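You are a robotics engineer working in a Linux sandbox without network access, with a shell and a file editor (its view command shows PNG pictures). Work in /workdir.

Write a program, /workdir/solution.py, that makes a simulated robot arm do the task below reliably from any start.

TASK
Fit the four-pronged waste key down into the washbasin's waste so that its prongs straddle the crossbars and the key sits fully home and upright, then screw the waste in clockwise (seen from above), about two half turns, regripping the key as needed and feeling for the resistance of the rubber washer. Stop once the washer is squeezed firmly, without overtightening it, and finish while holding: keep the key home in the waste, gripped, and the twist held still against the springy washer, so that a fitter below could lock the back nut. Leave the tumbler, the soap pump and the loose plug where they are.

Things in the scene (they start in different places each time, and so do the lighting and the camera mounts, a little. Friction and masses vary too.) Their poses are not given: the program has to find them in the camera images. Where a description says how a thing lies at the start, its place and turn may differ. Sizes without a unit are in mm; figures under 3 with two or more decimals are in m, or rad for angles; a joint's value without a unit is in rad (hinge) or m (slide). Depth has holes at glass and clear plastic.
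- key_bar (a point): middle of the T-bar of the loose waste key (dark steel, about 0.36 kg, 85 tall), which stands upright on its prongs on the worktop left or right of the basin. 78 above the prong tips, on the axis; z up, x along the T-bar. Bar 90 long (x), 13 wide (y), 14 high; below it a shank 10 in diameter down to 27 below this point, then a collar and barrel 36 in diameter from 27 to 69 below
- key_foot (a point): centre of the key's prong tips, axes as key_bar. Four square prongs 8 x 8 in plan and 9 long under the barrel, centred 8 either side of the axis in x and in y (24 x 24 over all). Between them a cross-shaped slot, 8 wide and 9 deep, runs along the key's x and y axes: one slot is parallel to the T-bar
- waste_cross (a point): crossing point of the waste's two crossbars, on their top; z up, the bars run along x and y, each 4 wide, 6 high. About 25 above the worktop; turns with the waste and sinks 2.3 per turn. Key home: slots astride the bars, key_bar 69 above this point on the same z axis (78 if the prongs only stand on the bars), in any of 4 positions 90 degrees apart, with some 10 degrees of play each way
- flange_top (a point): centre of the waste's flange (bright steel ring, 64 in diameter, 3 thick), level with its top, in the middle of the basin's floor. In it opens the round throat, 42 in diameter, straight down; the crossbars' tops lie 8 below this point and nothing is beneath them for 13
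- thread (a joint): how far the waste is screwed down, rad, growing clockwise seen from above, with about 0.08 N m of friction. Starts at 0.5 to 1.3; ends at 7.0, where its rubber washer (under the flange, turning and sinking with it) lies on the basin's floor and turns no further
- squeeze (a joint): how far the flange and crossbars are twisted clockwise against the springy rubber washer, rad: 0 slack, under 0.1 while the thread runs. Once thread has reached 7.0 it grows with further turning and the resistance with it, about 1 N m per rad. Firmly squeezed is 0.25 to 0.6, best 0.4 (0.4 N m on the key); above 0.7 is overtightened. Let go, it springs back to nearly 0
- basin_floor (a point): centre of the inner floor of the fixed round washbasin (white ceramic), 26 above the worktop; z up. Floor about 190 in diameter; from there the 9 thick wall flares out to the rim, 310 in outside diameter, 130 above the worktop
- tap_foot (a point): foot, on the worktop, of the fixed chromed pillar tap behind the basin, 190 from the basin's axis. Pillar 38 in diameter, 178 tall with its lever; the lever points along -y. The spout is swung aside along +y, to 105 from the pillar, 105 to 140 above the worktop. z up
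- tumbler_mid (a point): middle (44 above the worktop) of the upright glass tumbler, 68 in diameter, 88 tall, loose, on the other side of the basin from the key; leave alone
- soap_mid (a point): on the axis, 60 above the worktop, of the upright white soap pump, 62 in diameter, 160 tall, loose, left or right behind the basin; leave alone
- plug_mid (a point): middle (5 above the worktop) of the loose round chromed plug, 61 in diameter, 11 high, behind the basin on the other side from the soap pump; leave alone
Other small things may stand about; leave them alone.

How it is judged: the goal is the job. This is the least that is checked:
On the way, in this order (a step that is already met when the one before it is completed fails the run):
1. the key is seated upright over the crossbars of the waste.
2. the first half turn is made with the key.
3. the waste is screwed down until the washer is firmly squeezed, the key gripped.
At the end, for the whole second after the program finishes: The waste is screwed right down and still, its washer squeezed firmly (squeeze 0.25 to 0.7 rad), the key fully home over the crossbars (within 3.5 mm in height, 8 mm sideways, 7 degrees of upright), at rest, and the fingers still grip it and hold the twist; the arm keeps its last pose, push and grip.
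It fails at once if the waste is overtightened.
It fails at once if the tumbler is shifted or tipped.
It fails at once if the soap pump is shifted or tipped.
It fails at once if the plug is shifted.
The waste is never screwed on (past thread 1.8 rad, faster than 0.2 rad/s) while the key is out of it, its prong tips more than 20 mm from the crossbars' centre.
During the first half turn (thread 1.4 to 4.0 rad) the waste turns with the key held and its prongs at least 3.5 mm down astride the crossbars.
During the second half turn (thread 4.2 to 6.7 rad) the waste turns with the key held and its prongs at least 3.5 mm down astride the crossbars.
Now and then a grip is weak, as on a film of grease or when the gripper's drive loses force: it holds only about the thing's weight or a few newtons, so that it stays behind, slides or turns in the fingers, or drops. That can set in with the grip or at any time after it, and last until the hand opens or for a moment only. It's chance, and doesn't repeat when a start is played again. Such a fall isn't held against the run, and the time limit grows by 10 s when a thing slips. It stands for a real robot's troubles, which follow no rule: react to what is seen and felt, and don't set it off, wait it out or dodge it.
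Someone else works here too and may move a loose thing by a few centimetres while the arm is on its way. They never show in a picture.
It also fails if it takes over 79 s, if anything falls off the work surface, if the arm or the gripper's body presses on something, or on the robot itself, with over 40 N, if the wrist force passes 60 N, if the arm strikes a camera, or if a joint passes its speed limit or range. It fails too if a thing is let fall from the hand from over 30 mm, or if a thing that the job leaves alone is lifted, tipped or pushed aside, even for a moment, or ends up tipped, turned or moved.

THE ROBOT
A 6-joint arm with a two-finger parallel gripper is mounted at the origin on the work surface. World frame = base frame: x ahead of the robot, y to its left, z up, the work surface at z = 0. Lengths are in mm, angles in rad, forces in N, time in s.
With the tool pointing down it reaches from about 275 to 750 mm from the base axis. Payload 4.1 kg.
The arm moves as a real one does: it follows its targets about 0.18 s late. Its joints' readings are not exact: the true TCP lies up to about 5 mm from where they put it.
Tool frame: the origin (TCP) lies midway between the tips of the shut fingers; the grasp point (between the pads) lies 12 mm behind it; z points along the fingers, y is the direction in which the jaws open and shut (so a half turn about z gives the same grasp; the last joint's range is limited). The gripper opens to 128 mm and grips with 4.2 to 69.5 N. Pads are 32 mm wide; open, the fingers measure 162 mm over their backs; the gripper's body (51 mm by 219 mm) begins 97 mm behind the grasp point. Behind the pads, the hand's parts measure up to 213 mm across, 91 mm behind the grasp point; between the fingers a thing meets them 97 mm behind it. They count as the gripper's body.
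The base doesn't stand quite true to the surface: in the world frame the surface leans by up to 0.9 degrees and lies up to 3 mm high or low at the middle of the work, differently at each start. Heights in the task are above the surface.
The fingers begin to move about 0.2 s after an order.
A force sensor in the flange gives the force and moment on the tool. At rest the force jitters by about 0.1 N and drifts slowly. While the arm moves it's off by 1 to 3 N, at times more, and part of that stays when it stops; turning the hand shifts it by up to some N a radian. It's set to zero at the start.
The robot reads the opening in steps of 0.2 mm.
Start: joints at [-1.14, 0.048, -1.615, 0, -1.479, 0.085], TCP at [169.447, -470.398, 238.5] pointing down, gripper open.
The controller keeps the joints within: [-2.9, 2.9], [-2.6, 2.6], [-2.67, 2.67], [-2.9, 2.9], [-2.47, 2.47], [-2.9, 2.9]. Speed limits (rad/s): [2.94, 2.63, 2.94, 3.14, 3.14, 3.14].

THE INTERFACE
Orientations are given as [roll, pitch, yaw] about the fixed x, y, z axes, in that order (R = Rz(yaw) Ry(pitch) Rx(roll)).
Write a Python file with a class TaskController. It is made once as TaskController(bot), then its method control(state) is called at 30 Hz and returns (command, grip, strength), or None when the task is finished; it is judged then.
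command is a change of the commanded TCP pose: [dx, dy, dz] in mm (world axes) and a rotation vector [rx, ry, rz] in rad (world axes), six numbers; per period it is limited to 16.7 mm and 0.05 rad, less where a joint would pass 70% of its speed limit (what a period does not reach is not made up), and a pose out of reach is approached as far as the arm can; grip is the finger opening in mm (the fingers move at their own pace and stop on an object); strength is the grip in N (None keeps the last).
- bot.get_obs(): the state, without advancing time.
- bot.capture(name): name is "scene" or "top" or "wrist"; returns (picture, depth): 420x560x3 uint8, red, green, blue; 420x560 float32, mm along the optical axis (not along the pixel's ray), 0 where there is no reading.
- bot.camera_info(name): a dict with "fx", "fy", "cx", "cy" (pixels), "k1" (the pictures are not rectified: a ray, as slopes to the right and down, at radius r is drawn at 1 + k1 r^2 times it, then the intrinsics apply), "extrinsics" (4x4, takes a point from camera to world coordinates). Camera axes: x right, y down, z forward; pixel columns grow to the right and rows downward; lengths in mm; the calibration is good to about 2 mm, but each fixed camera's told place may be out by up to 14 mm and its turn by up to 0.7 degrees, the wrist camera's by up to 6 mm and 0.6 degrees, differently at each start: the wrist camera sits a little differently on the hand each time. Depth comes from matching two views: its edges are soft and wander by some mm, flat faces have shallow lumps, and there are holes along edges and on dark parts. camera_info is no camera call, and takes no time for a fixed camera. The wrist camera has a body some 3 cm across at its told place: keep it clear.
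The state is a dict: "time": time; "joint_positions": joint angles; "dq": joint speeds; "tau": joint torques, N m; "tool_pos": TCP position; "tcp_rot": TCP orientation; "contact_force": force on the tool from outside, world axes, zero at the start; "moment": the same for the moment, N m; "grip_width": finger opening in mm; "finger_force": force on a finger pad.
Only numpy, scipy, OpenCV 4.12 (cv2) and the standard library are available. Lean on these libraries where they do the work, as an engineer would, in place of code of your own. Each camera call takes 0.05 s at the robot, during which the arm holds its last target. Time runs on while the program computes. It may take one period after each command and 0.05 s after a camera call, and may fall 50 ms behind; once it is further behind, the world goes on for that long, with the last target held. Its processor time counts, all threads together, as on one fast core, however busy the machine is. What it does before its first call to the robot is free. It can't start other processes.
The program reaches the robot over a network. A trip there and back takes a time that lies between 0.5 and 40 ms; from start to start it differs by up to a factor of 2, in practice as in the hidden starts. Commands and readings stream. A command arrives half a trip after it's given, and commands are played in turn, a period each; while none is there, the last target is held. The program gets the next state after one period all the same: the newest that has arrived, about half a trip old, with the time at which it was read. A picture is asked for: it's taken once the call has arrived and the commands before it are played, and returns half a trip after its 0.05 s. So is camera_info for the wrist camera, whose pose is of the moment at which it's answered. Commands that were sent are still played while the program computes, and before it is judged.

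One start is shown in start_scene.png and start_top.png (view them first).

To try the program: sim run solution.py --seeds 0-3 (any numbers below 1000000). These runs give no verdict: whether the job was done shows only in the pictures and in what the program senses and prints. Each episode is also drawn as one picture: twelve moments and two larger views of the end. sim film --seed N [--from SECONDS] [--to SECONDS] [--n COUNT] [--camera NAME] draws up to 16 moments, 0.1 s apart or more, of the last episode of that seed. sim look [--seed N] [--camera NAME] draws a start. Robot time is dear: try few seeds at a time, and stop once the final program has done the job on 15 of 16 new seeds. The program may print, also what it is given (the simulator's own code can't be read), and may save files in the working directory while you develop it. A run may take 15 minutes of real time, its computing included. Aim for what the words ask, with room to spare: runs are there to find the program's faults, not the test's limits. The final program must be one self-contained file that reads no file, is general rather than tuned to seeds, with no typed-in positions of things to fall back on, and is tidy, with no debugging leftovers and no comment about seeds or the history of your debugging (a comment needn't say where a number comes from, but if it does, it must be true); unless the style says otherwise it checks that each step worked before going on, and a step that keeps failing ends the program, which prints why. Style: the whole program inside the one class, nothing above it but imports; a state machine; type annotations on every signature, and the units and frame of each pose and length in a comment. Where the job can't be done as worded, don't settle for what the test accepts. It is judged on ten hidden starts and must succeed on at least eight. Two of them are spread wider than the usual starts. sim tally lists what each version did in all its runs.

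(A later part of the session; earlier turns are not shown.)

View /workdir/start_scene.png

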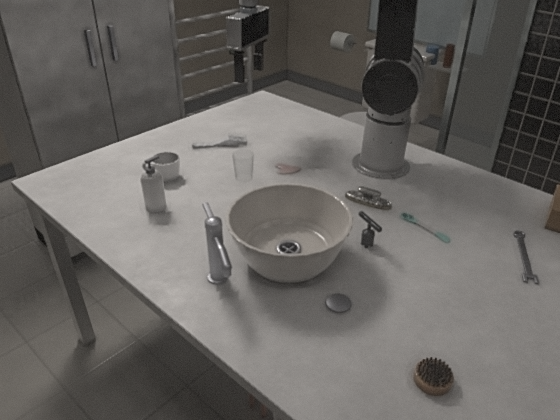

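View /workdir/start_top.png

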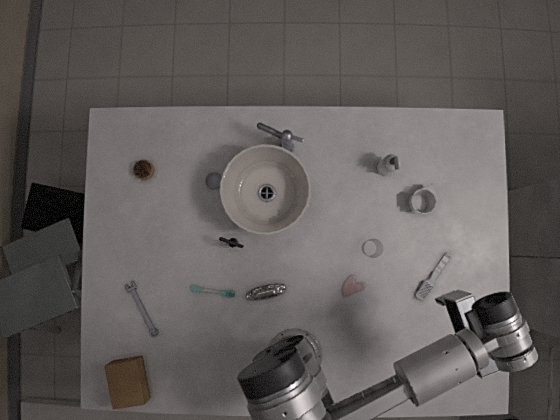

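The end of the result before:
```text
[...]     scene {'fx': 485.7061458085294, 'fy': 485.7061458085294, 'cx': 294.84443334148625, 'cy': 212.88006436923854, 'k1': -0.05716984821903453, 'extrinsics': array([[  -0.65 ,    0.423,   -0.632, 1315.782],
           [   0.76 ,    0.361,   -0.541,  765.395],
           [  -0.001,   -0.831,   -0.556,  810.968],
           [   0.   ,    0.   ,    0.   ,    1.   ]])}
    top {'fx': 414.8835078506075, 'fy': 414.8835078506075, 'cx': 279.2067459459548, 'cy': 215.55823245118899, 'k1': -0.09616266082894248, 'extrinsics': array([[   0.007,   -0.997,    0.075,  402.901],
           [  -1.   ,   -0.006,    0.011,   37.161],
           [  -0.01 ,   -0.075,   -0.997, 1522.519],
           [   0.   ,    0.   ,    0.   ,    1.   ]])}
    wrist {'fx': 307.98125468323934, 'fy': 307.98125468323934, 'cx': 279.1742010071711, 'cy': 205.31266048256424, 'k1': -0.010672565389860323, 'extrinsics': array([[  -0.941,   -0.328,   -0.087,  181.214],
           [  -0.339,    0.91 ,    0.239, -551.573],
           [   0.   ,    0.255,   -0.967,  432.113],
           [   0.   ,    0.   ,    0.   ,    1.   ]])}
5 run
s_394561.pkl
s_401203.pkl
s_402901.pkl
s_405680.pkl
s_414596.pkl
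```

```bash
cd /workdir; cat > lib.py <<'E'
import numpy as np, cv2, pickle, glob
from scipy.spatial.transform import Rotation as Ro
np.set_printoptions(precision=3,suppress=True,linewidth=150)
def rays(ci):
    u,v=np.meshgrid(np.arange(560),np.arange(420))
    xd=(u-ci['cx'])/ci['fx']; yd=(v-ci['cy'])/ci['fy']; x,y=xd,yd
    for _ in range(6):
        f=1+ci['k1']*(x*x+y*y); x=xd/f;y=yd/f
    return np.stack([x,y,np.ones_like(x)],-1)
def cloud(d,ci):
    T=np.array(ci['extrinsics']); return (rays(ci)*d[...,None])@T[:3,:3].T+T[:3,3]
def hm(d,ci,lo=-20,hi=180):
    z=cloud(d,ci)[...,2]; c=cv2.applyColorMap(np.clip((z-lo)/(hi-lo)*255,0,255).astype(np.uint8),cv2.COLORMAP_TURBO); c[d==0]=0; return c
E
python3 -c "
from lib import *
rows=[]
for f in sorted(glob.glob('d/s_*'))[:4]:
    o=pickle.load(open(f,'rb'))
    (im,d),ci=o['top']; a=cv2.resize(np.hstack([im[110:320,140:420,::-1],hm(d,ci)[110:320,140:420]]),None,fx=2,fy=2,interpolation=0)
    (im,d),ci=o['scene']; b=hm(d,ci)
    rows.append(np.hstack([a,b]))
    st=o['st'];T=np.eye(4);T[:3,:3]=Ro.from_euler('xyz',st['tcp_rot']).as_matrix();T[:3,3]=st['tool_pos']
    print(np.linalg.inv(T)@o['wrist'][1]['extrinsics'])
cv2.imwrite('m.png',np.vstack(rows))"
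```

View /workdir/m.png

```text
[[   0.001   -0.967   -0.255   80.364]
 [   1.       0.       0.      16.459]
 [  -0.      -0.255    0.967 -193.627]
 [   0.       0.       0.       1.   ]]
[[   0.001   -0.967   -0.255   80.372]
 [   1.       0.001    0.      16.471]
 [  -0.      -0.255    0.967 -193.617]
 [   0.       0.       0.       1.   ]]
[[   0.001   -0.967   -0.255   80.365]
 [   1.       0.       0.      16.466]
 [  -0.      -0.255    0.967 -193.624]
 [   0.       0.       0.       1.   ]]
[[   0.001   -0.967   -0.255   80.368]
 [   1.       0.001    0.      16.451]
 [  -0.      -0.255    0.967 -193.625]
 [   0.       0.       0.       1.   ]]
```

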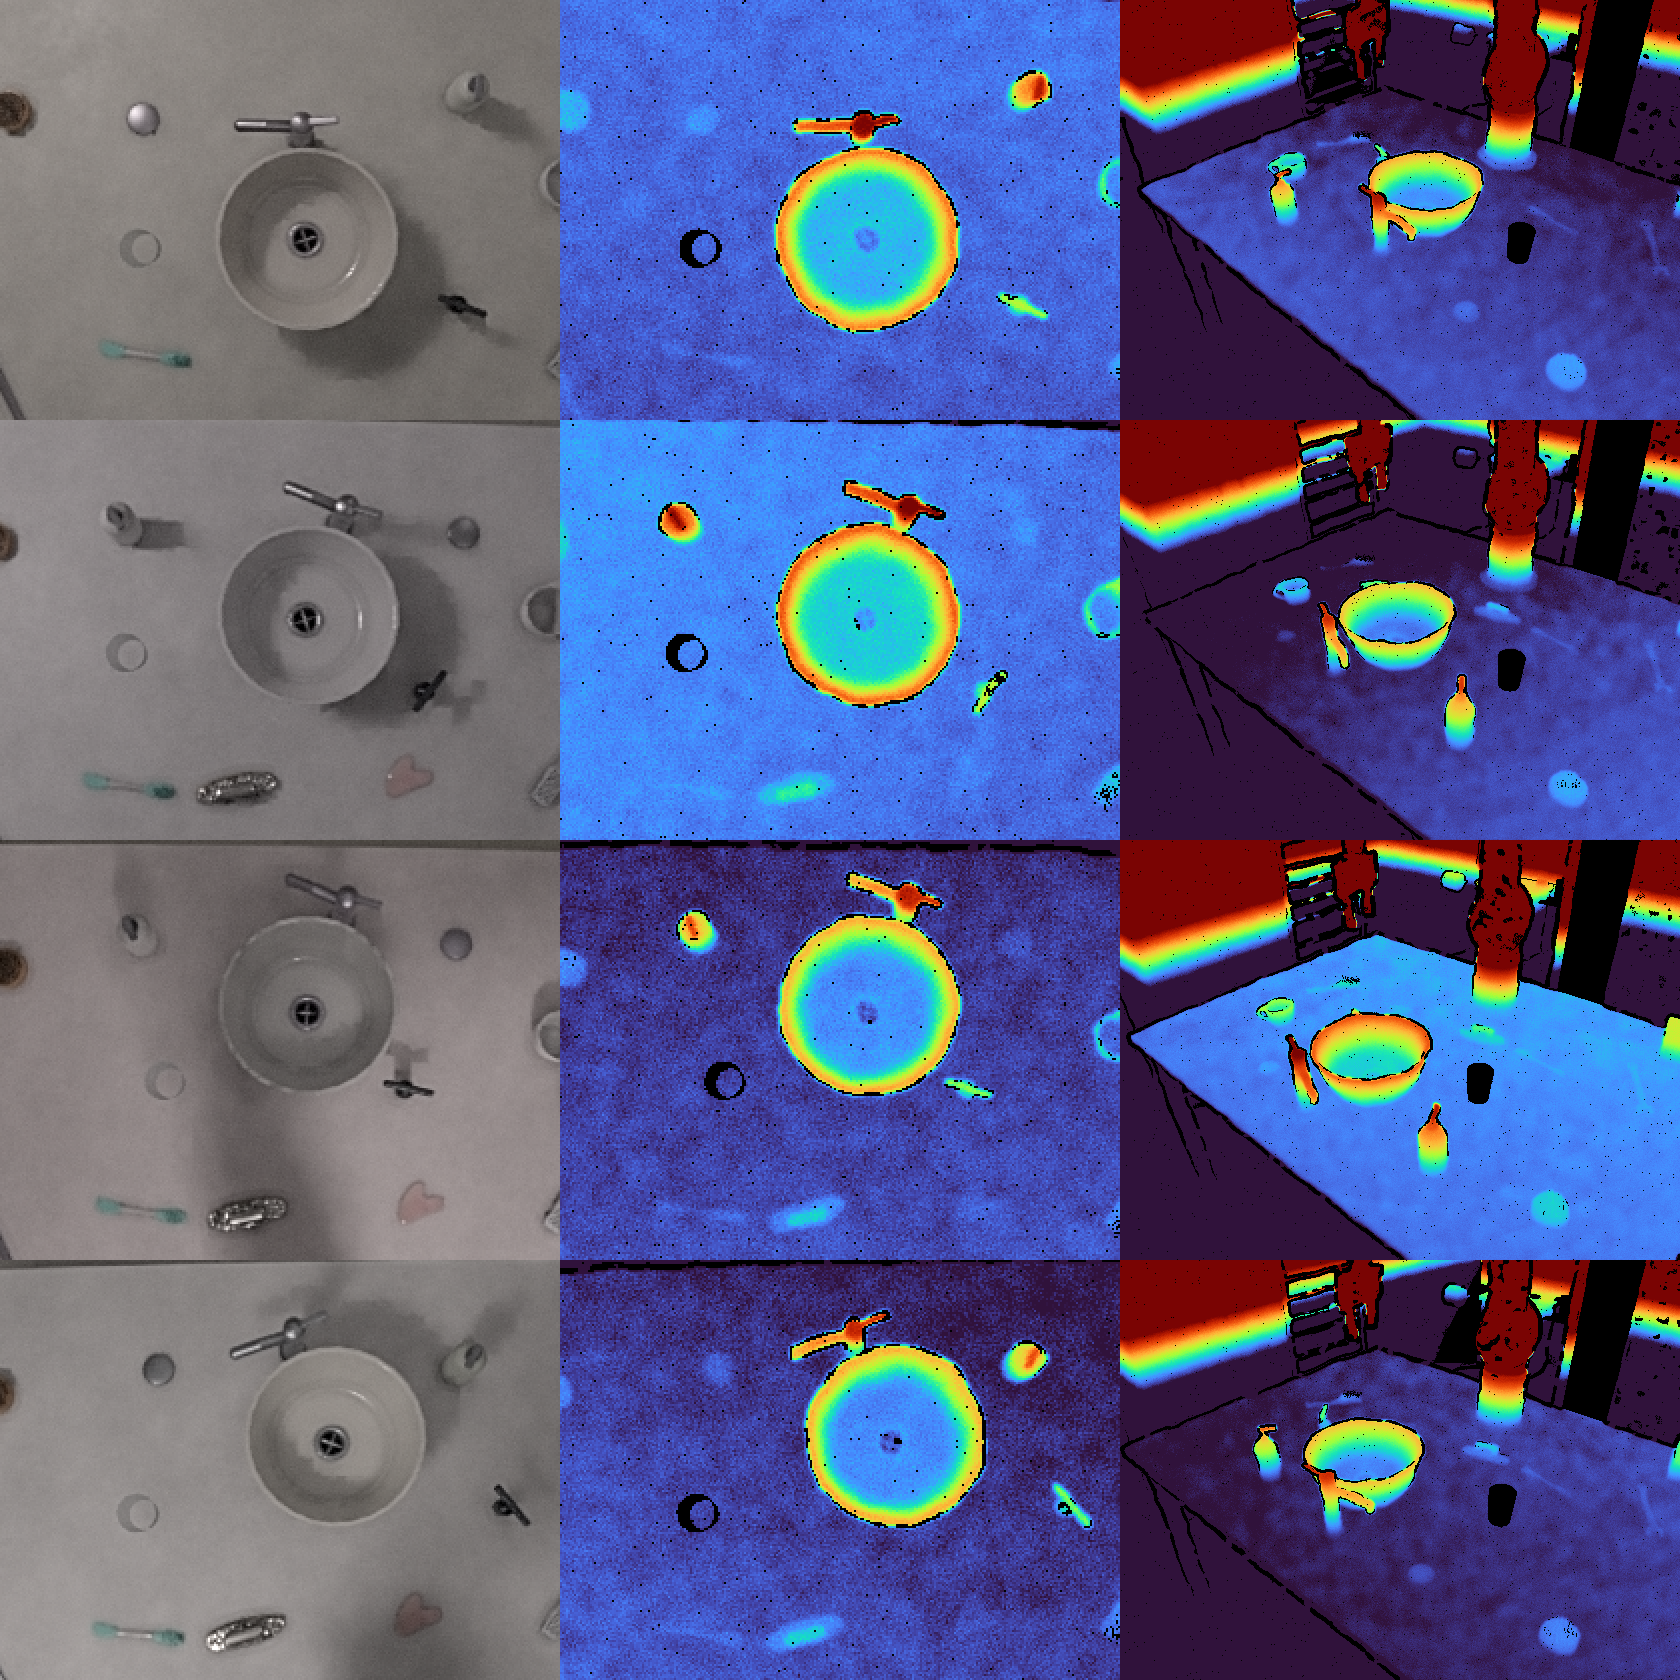

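```bash
cd /workdir; cat > probe1.py <<'E'
import numpy as np, pickle, cv2
from scipy import ndimage, optimize
from scipy.spatial.transform import Rotation as Ro
def rays(ci):
    u,v=np.meshgrid(np.arange(560),np.arange(420))
    xd=(u-ci['cx'])/ci['fx']; yd=(v-ci['cy'])/ci['fy']; x,y=xd,yd
    for _ in range(4):
        f=1+ci['k1']*(x*x+y*y); x=xd/f;y=yd/f
    return np.stack([x,y,np.ones_like(x)],-1)
def cloud(d,ci):
    T=np.array(ci['extrinsics']); return (rays(ci)*d[...,None])@T[:3,:3].T+T[:3,3]
def survey(im,d,ci):
    P=cloud(d,ci); w=(d>0)&(P[...,0]>200)&(P[...,0]<800)&(abs(P[...,1])<520)
    q=P[w&(abs(P[...,2])<45)][::15]; A=np.c_[q[:,:2],np.ones(len(q))]; k=abs(q[:,2]-np.median(q[:,2]))<15
    for t in (10,6,5):
        c=np.linalg.lstsq(A[k],q[k,2],rcond=None)[0]; k=abs(A@c-q[:,2])<t
    h=P[...,2]-P[...,:2]@c[:2]-c[2]
    lab,n=ndimage.label(w&(h>100)&(h<140),np.ones((3,3)))
    p=P[lab==1+np.argmax(np.bincount(lab.ravel())[1:])][:,:2]
    b=optimize.least_squares(lambda x:np.linalg.norm(p-x,axis=1)-143,p.mean(0),loss='cauchy',f_scale=6).x
    g=im.mean(2); dark=g<0.5*np.median(g[w])
    lab,n=ndimage.label(w&(h>40)&(h<110)&dark&(np.linalg.norm(P[...,:2]-b,axis=2)>160),np.ones((3,3)))
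    cnt=np.bincount(lab.ravel())[1:]; print(sorted(cnt)[::-1][:4])
    m=(lab==1+np.argmax(cnt))&(h>65); p=P[m][:,:2]; v=np.linalg.eigh(np.cov(p.T))[1][:,1]
    return b,p.mean(0),np.arctan(v[1]/v[0])
class TaskController:
    def __init__(s,bot):
        s.bot=bot; s.g=s.run(); s.grip=128; s.f=60; s.log=[]; s.out={}
    def control(s,st):
        s.st=st
        try: c=next(s.g)
        except StopIteration:
            s.out['log']=s.log; pickle.dump(s.out,open(f'd/p_{s.tag}.pkl','wb')); return None
        s.log.append((st,s.cmd.copy()))
        return c,s.grip,s.f
    def move(s,goal,v=250):
        a=s.cmd.copy(); dl=np.array(goal)-a
        n=int(30*max(0.4,1.57*np.linalg.norm(dl[:3])/v,1.57*abs(dl[3])/1.4))
        for i in range(1,n+1):
            t=a+dl*(1-np.cos(np.pi*i/n))/2; d=t-s.cmd; s.cmd=t
            yield [*d[:3],0,0,d[3]]
        yield from s.wait(20)
        print(round(s.st['time'],2),'err',s.st['tool_pos']-s.cmd[:3],s.st['tcp_rot'],s.cmd[3],s.st['joint_positions'][[0,5]],s.st['contact_force'],s.st['moment'])
    def wait(s,n):
        for i in range(n): yield np.zeros(6)
    def snap(s,name):
        s.out[name]=(s.bot.capture('wrist'),s.bot.camera_info('wrist'),s.st)
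    def run(s):
        np.set_printoptions(precision=3,suppress=True,linewidth=200)
        s.cmd=np.r_[s.st['tool_pos'],s.st['tcp_rot'][2]]
        ci=s.bot.camera_info('top'); s.tag=int(ci['extrinsics'][0][3]*1000)
        b,k,a=survey(*s.bot.capture('top'),ci); print(s.tag,b,k,a,np.linalg.norm(b-k))
        yield from s.move([*b,220,-1.57])
        yield from s.move([*b,95,-1.57]); s.snap('w0')
        yield from s.move([*b,95,0]); s.snap('w1')
        yield from s.move([*b,95,1.57]); s.snap('w2')
        yield from s.move([*b,190,1.57]); s.grip=60
        yield from s.move([*k,190,a]); s.snap('k0')
        yield from s.move([*k,150,a]); s.snap('k1'); s.grip=44
        yield from s.move([*k,110,a]); s.snap('k2')
E
sim run probe1.py --seeds 2-4; python3 -c "
from lib import *
rows=[]
for f in sorted(glob.glob('d/p_*')):
    o=pickle.load(open(f,'rb'))
    r=[];r2=[]
    for n in 'w0 w1 w2 k0 k1 k2'.split():
        (im,d),ci,st=o[n]; sl=(slice(140,300),slice(180,340))
        r.append(im[sl][...,::-1]); r2.append(hm(d,ci,-10,60 if n[0]=='w' else 100)[sl])
    rows+=[np.hstack(r),np.hstack(r2)]
cv2.imwrite('m.png',cv2.resize(np.vstack(rows),None,fx=2,fy=2,interpolation=cv2.INTER_CUBIC))"
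```

View /workdir/m.png

```text
seed 2: ran (18.89 s)
  peaks (forces smoothed over 0.04 s; joint_speed as a share of its limit): {'wrist_N': 1.83, 'joint_speed': 0.44}; upsets: ['key was moved 19 mm at 14.2 s']
  printed:
    [np.int64(94), np.int64(8), np.int64(5), np.int64(4)]
    401203 [550.019 -14.853] [ 420.26  -223.297] -0.6387307603868656 245.53338199770846
    4.42 err [-0.096 -0.097  0.11 ] [-3.141  0.    -1.57 ] -1.57 [0.05 1.62] [-0.702 -1.197  0.874] [0.006 0.008 0.018]
    5.86 err [0.805 0.032 1.276] [-3.139  0.    -1.57 ] -1.57 [0.05 1.62] [-1.025 -1.401  0.4  ] [0.007 0.002 0.02 ]
    8.32 err [-0.058 -0.085  0.007] [3.141 0.    0.   ] 0.0 [0.05 0.05] [-0.319  2.812  0.027] [-0.034 -0.01  -0.002]
    10.8 err [-0.073 -0.069 -0.033] [-3.142  0.     1.57 ] 1.57 [ 0.05 -1.52] [-3.961  2.523  0.175] [-0.026 -0.03   0.027]
    12.11 err [-0.596 -0.112 -1.219] [-3.139  0.     1.57 ] 1.57 [ 0.05 -1.52] [-3.492  2.825 -0.343] [-0.036 -0.027  0.035]
    15.24 err [ 0.047 -0.037  0.25 ] [ 3.142 -0.    -0.639] -0.6387307603868655 [-0.399  0.24 ] [ 0.158  1.553 -0.174] [-0.023  0.007 -0.02 ]
    16.38 err [ 0.521 -0.318  0.799] [-3.141 -0.002 -0.639] -0.6387307603868656 [-0.399  0.239] [ 0.547  1.066 -0.502] [-0.02   0.004 -0.008]
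    17.52 err [ 0.714 -0.317  1.019] [-3.141 -0.002 -0.639] -0.6387307603868656 [-0.399  0.239] [0.165 1.225 0.13 ] [-0.014 -0.006 -0.014]
seed 3: ran (17.92 s)
  peaks (forces smoothed over 0.04 s; joint_speed as a share of its limit): {'wrist_N': 1.79, 'joint_speed': 0.44}; upsets: ['key was moved 25 mm at 1.1 s']
  printed:
    [np.int64(80), np.int64(15), np.int64(7), np.int64(3)]
    394561 [447.982  -0.456] [ 341.556 -262.324] 1.2056980964903472 282.6678669220987
    4.12 err [ 0.14  -0.57   0.853] [-3.141  0.    -1.57 ] -1.57 [0.092 1.663] [-0.353 -0.865 -0.415] [-0.004 -0.006  0.007]
    5.56 err [ 1.036 -0.378  1.85 ] [-3.139  0.    -1.57 ] -1.57 [0.093 1.663] [ 0.688 -0.435 -0.943] [-0.008  0.     0.007]
    8.03 err [ 0.171 -0.448  0.737] [-3.142 -0.    -0.   ] 0.0 [0.093 0.093] [-2.328 -0.252 -0.549] [-0.011  0.032 -0.004]
    10.51 err [ 0.158 -0.509  0.706] [-3.142  0.     1.57 ] 1.57 [ 0.093 -1.477] [-3.16  -2.789 -0.302] [-0.047  0.03   0.026]
    11.82 err [-0.377 -0.588 -0.303] [-3.139  0.     1.57 ] 1.57 [ 0.093 -1.477] [-3.667 -2.831 -1.456] [-0.052  0.034  0.024]
    14.25 err [ 0.332 -0.349  0.966] [3.141 0.    1.206] 1.2056980964903472 [-0.556 -1.763] [-3.701 -1.255 -0.56 ] [-0.025  0.039  0.019]
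    15.4 err [ 0.648 -0.866  1.49 ] [3.14  0.    1.206] 1.2056980964903472 [-0.557 -1.763] [-3.638 -2.07  -0.581] [-0.048  0.048  0.02 ]
    16.54 err [ 0.9   -0.888  1.727] [3.139 0.    1.206] 1.2056980964903472 [-0.557 -1.763] [-3.909 -2.047 -0.274] [-0.033  0.05   0.015]
seed 4: ran (18.07 s)
  peaks (forces smoothed over 0.04 s; joint_speed as a share of its limit): {'wrist_N': 1.83, 'joint_speed': 0.44}
  printed:
    [np.int64(44), np.int64(5), np.int64(3), np.int64(3)]
    402901 [589.248   1.483] [ 452.185 -172.293] 1.3154144966897714 221.3240182073343
    4.69 err [-0.079 -0.074  0.162] [-3.141  0.    -1.57 ] -1.57 [0.074 1.645] [-0.139  1.512 -0.093] [ 0.038  0.011 -0.   ]
    6.12 err [0.754 0.063 1.256] [-3.139  0.    -1.57 ] -1.57 [0.075 1.645] [-0.462  1.637 -0.421] [ 0.048  0.012 -0.008]
    8.6 err [-0.04  -0.057 -0.002] [ 3.142  0.    -0.   ] 0.0 [0.075 0.075] [ 6.062 -1.551 -0.292] [-0.048 -0.196  0.048]
    11.07 err [-0.02  -0.028  0.015] [3.142 0.    1.57 ] 1.57 [ 0.075 -1.496] [9.429 4.4   0.25 ] [ 0.133 -0.283  0.111]
    12.38 err [-0.574 -0.101 -1.224] [-3.139  0.     1.57 ] 1.57 [ 0.075 -1.495] [9.92  4.186 0.912] [ 0.135 -0.308  0.124]
    14.42 err [ 0.025  0.231 -0.256] [-3.141  0.     1.316] 1.3154144966897714 [-0.276 -1.592] [10.109  3.662  0.07 ] [ 0.103 -0.309  0.121]
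    15.56 err [ 0.576 -0.245  0.813] [3.14  0.    1.315] 1.3154144966897714 [-0.276 -1.592] [ 9.43   2.735 -0.077] [ 0.086 -0.291  0.112]
    16.7 err [ 0.72  -0.208  1.02 ] [ 3.139 -0.     1.315] 1.3154144966897714 [-0.276 -1.592] [9.62  3.104 0.449] [ 0.091 -0.293  0.119]
seed 2 drawn, picture: /workdir/pics/film_8_2.png
seed 3 drawn, picture: /workdir/pics/film_8_3.png
seed 4 drawn, picture: /workdir/pics/film_8_4.png
3 run
```

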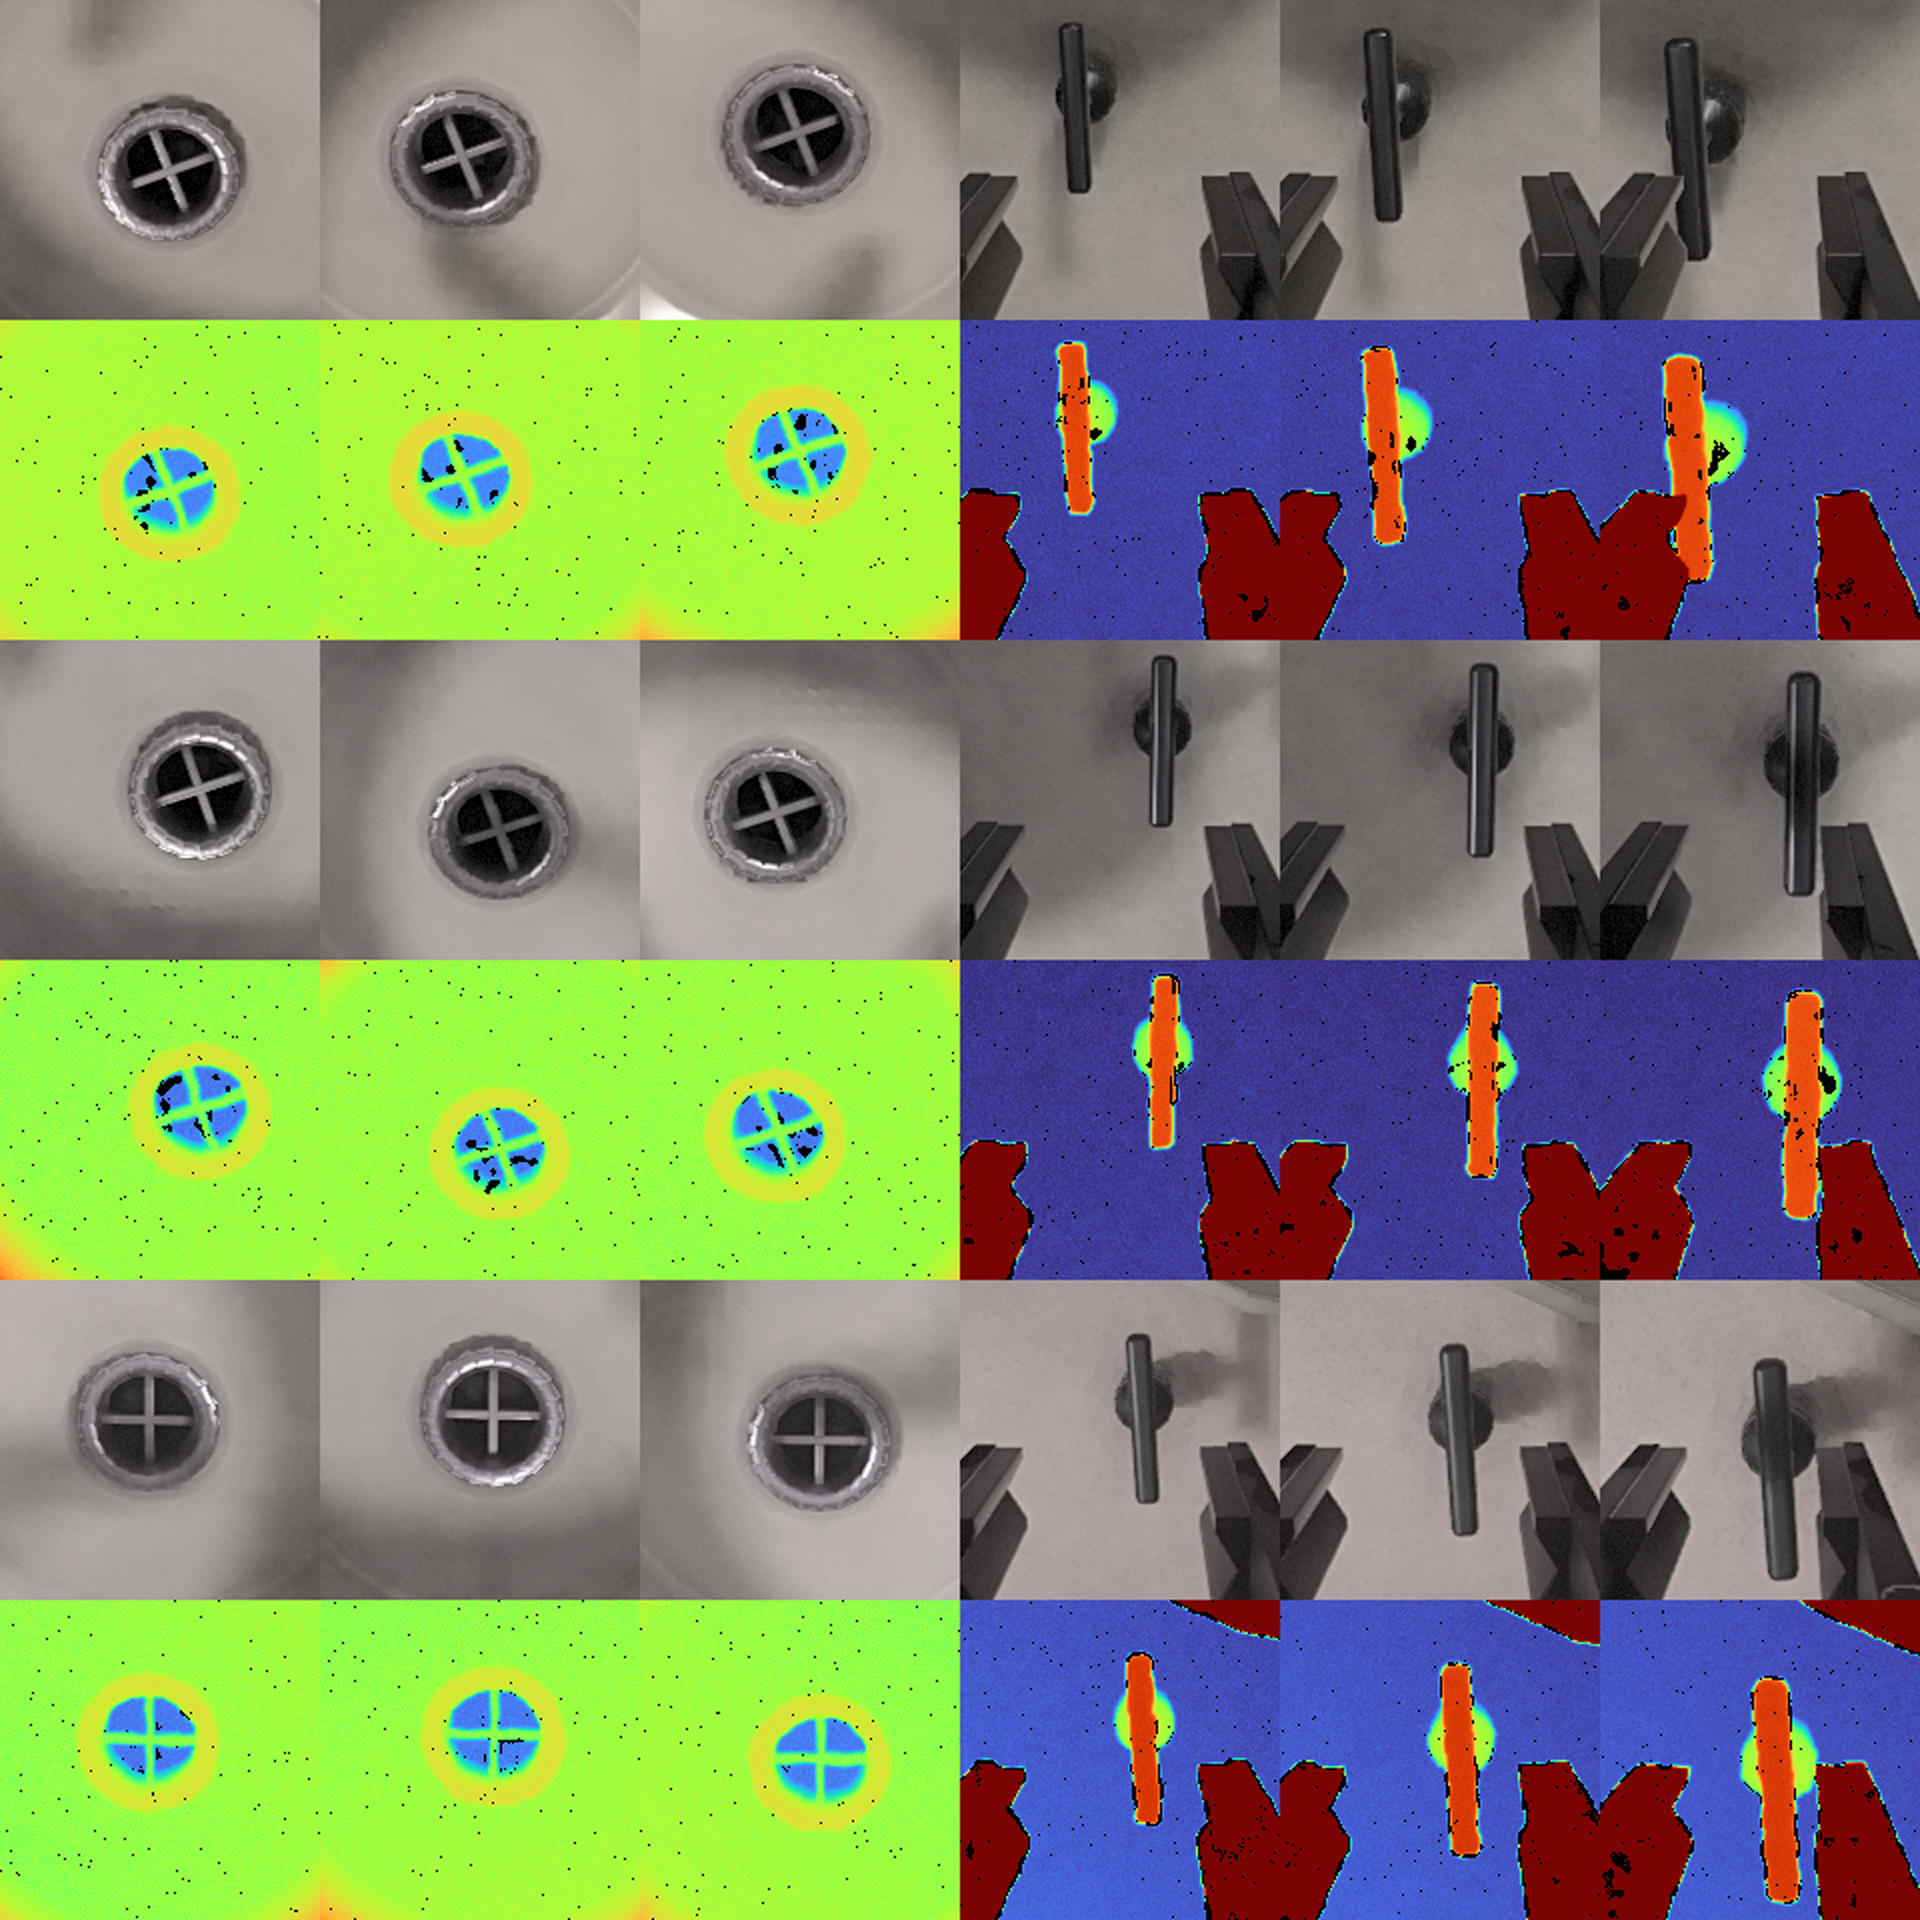

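```bash
cd /workdir; cat >> lib.py <<'E'
def plot(t,series,W=640,H=200,title=''):
    im=np.full((H,W,3),255,np.uint8); y=np.array(series,float); y=y.reshape(len(t),-1); lo,hi=y.min(),y.max()+1e-9; t=np.array(t)
    X=lambda t:(50+(t-t0)/(t1-t0)*(W-55)); t0,t1=t.min(),t.max(); Y=lambda v:H-15-(v-lo)/(hi-lo)*(H-30)
    for v in np.linspace(lo,hi,5): cv2.line(im,(50,int(Y(v))),(W,int(Y(v))),(225,)*3); cv2.putText(im,f'{v:.3g}',(0,int(Y(v))+4),0,.38,(0,0,0))
    for v in np.linspace(t0,t1,11)[:-1]: cv2.line(im,(int(X(v)),15),(int(X(v)),H-15),(225,)*3); cv2.putText(im,f'{v:.1f}',(int(X(v))-8,H-2),0,.38,(0,0,0))
    for k in range(y.shape[1]): cv2.polylines(im,[np.c_[X(t),Y(y[:,k])].astype(np.int32)],False,[(0,0,220),(0,150,0),(220,0,0),(0,0,0)][k])
    cv2.putText(im,title,(60,11),0,.45,(0,0,0)); return im
E
python3 -c "
from lib import *
cols=[]
for f in sorted(glob.glob('d/p_*')):
    L=pickle.load(open(f,'rb'))['log']; g=lambda k:np.array([s[k] for s,c in L]); t=g('time')
    R=Ro.from_euler('xyz',g('tcp_rot')).inv()
    cols.append(np.vstack([plot(t,g('joint_positions')[:,[0,5]],title='j1 j6'),plot(t,g('contact_force'),title='Fw'),plot(t,R.apply(g('contact_force')),title='Ftool'),plot(t,g('moment'),title='Mw'),plot(t,R.apply(g('moment')),title='Mtool'),plot(t,g('tau')[:,5],title='tau6'),plot(t,np.clip(g('tool_pos')-np.array([c[:3] for s,c in L]),-4,4),title='err')]))
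cv2.imwrite('m.png',np.hstack(cols))"
```

View /workdir/m.png

View /workdir/pics/film_8_4.png

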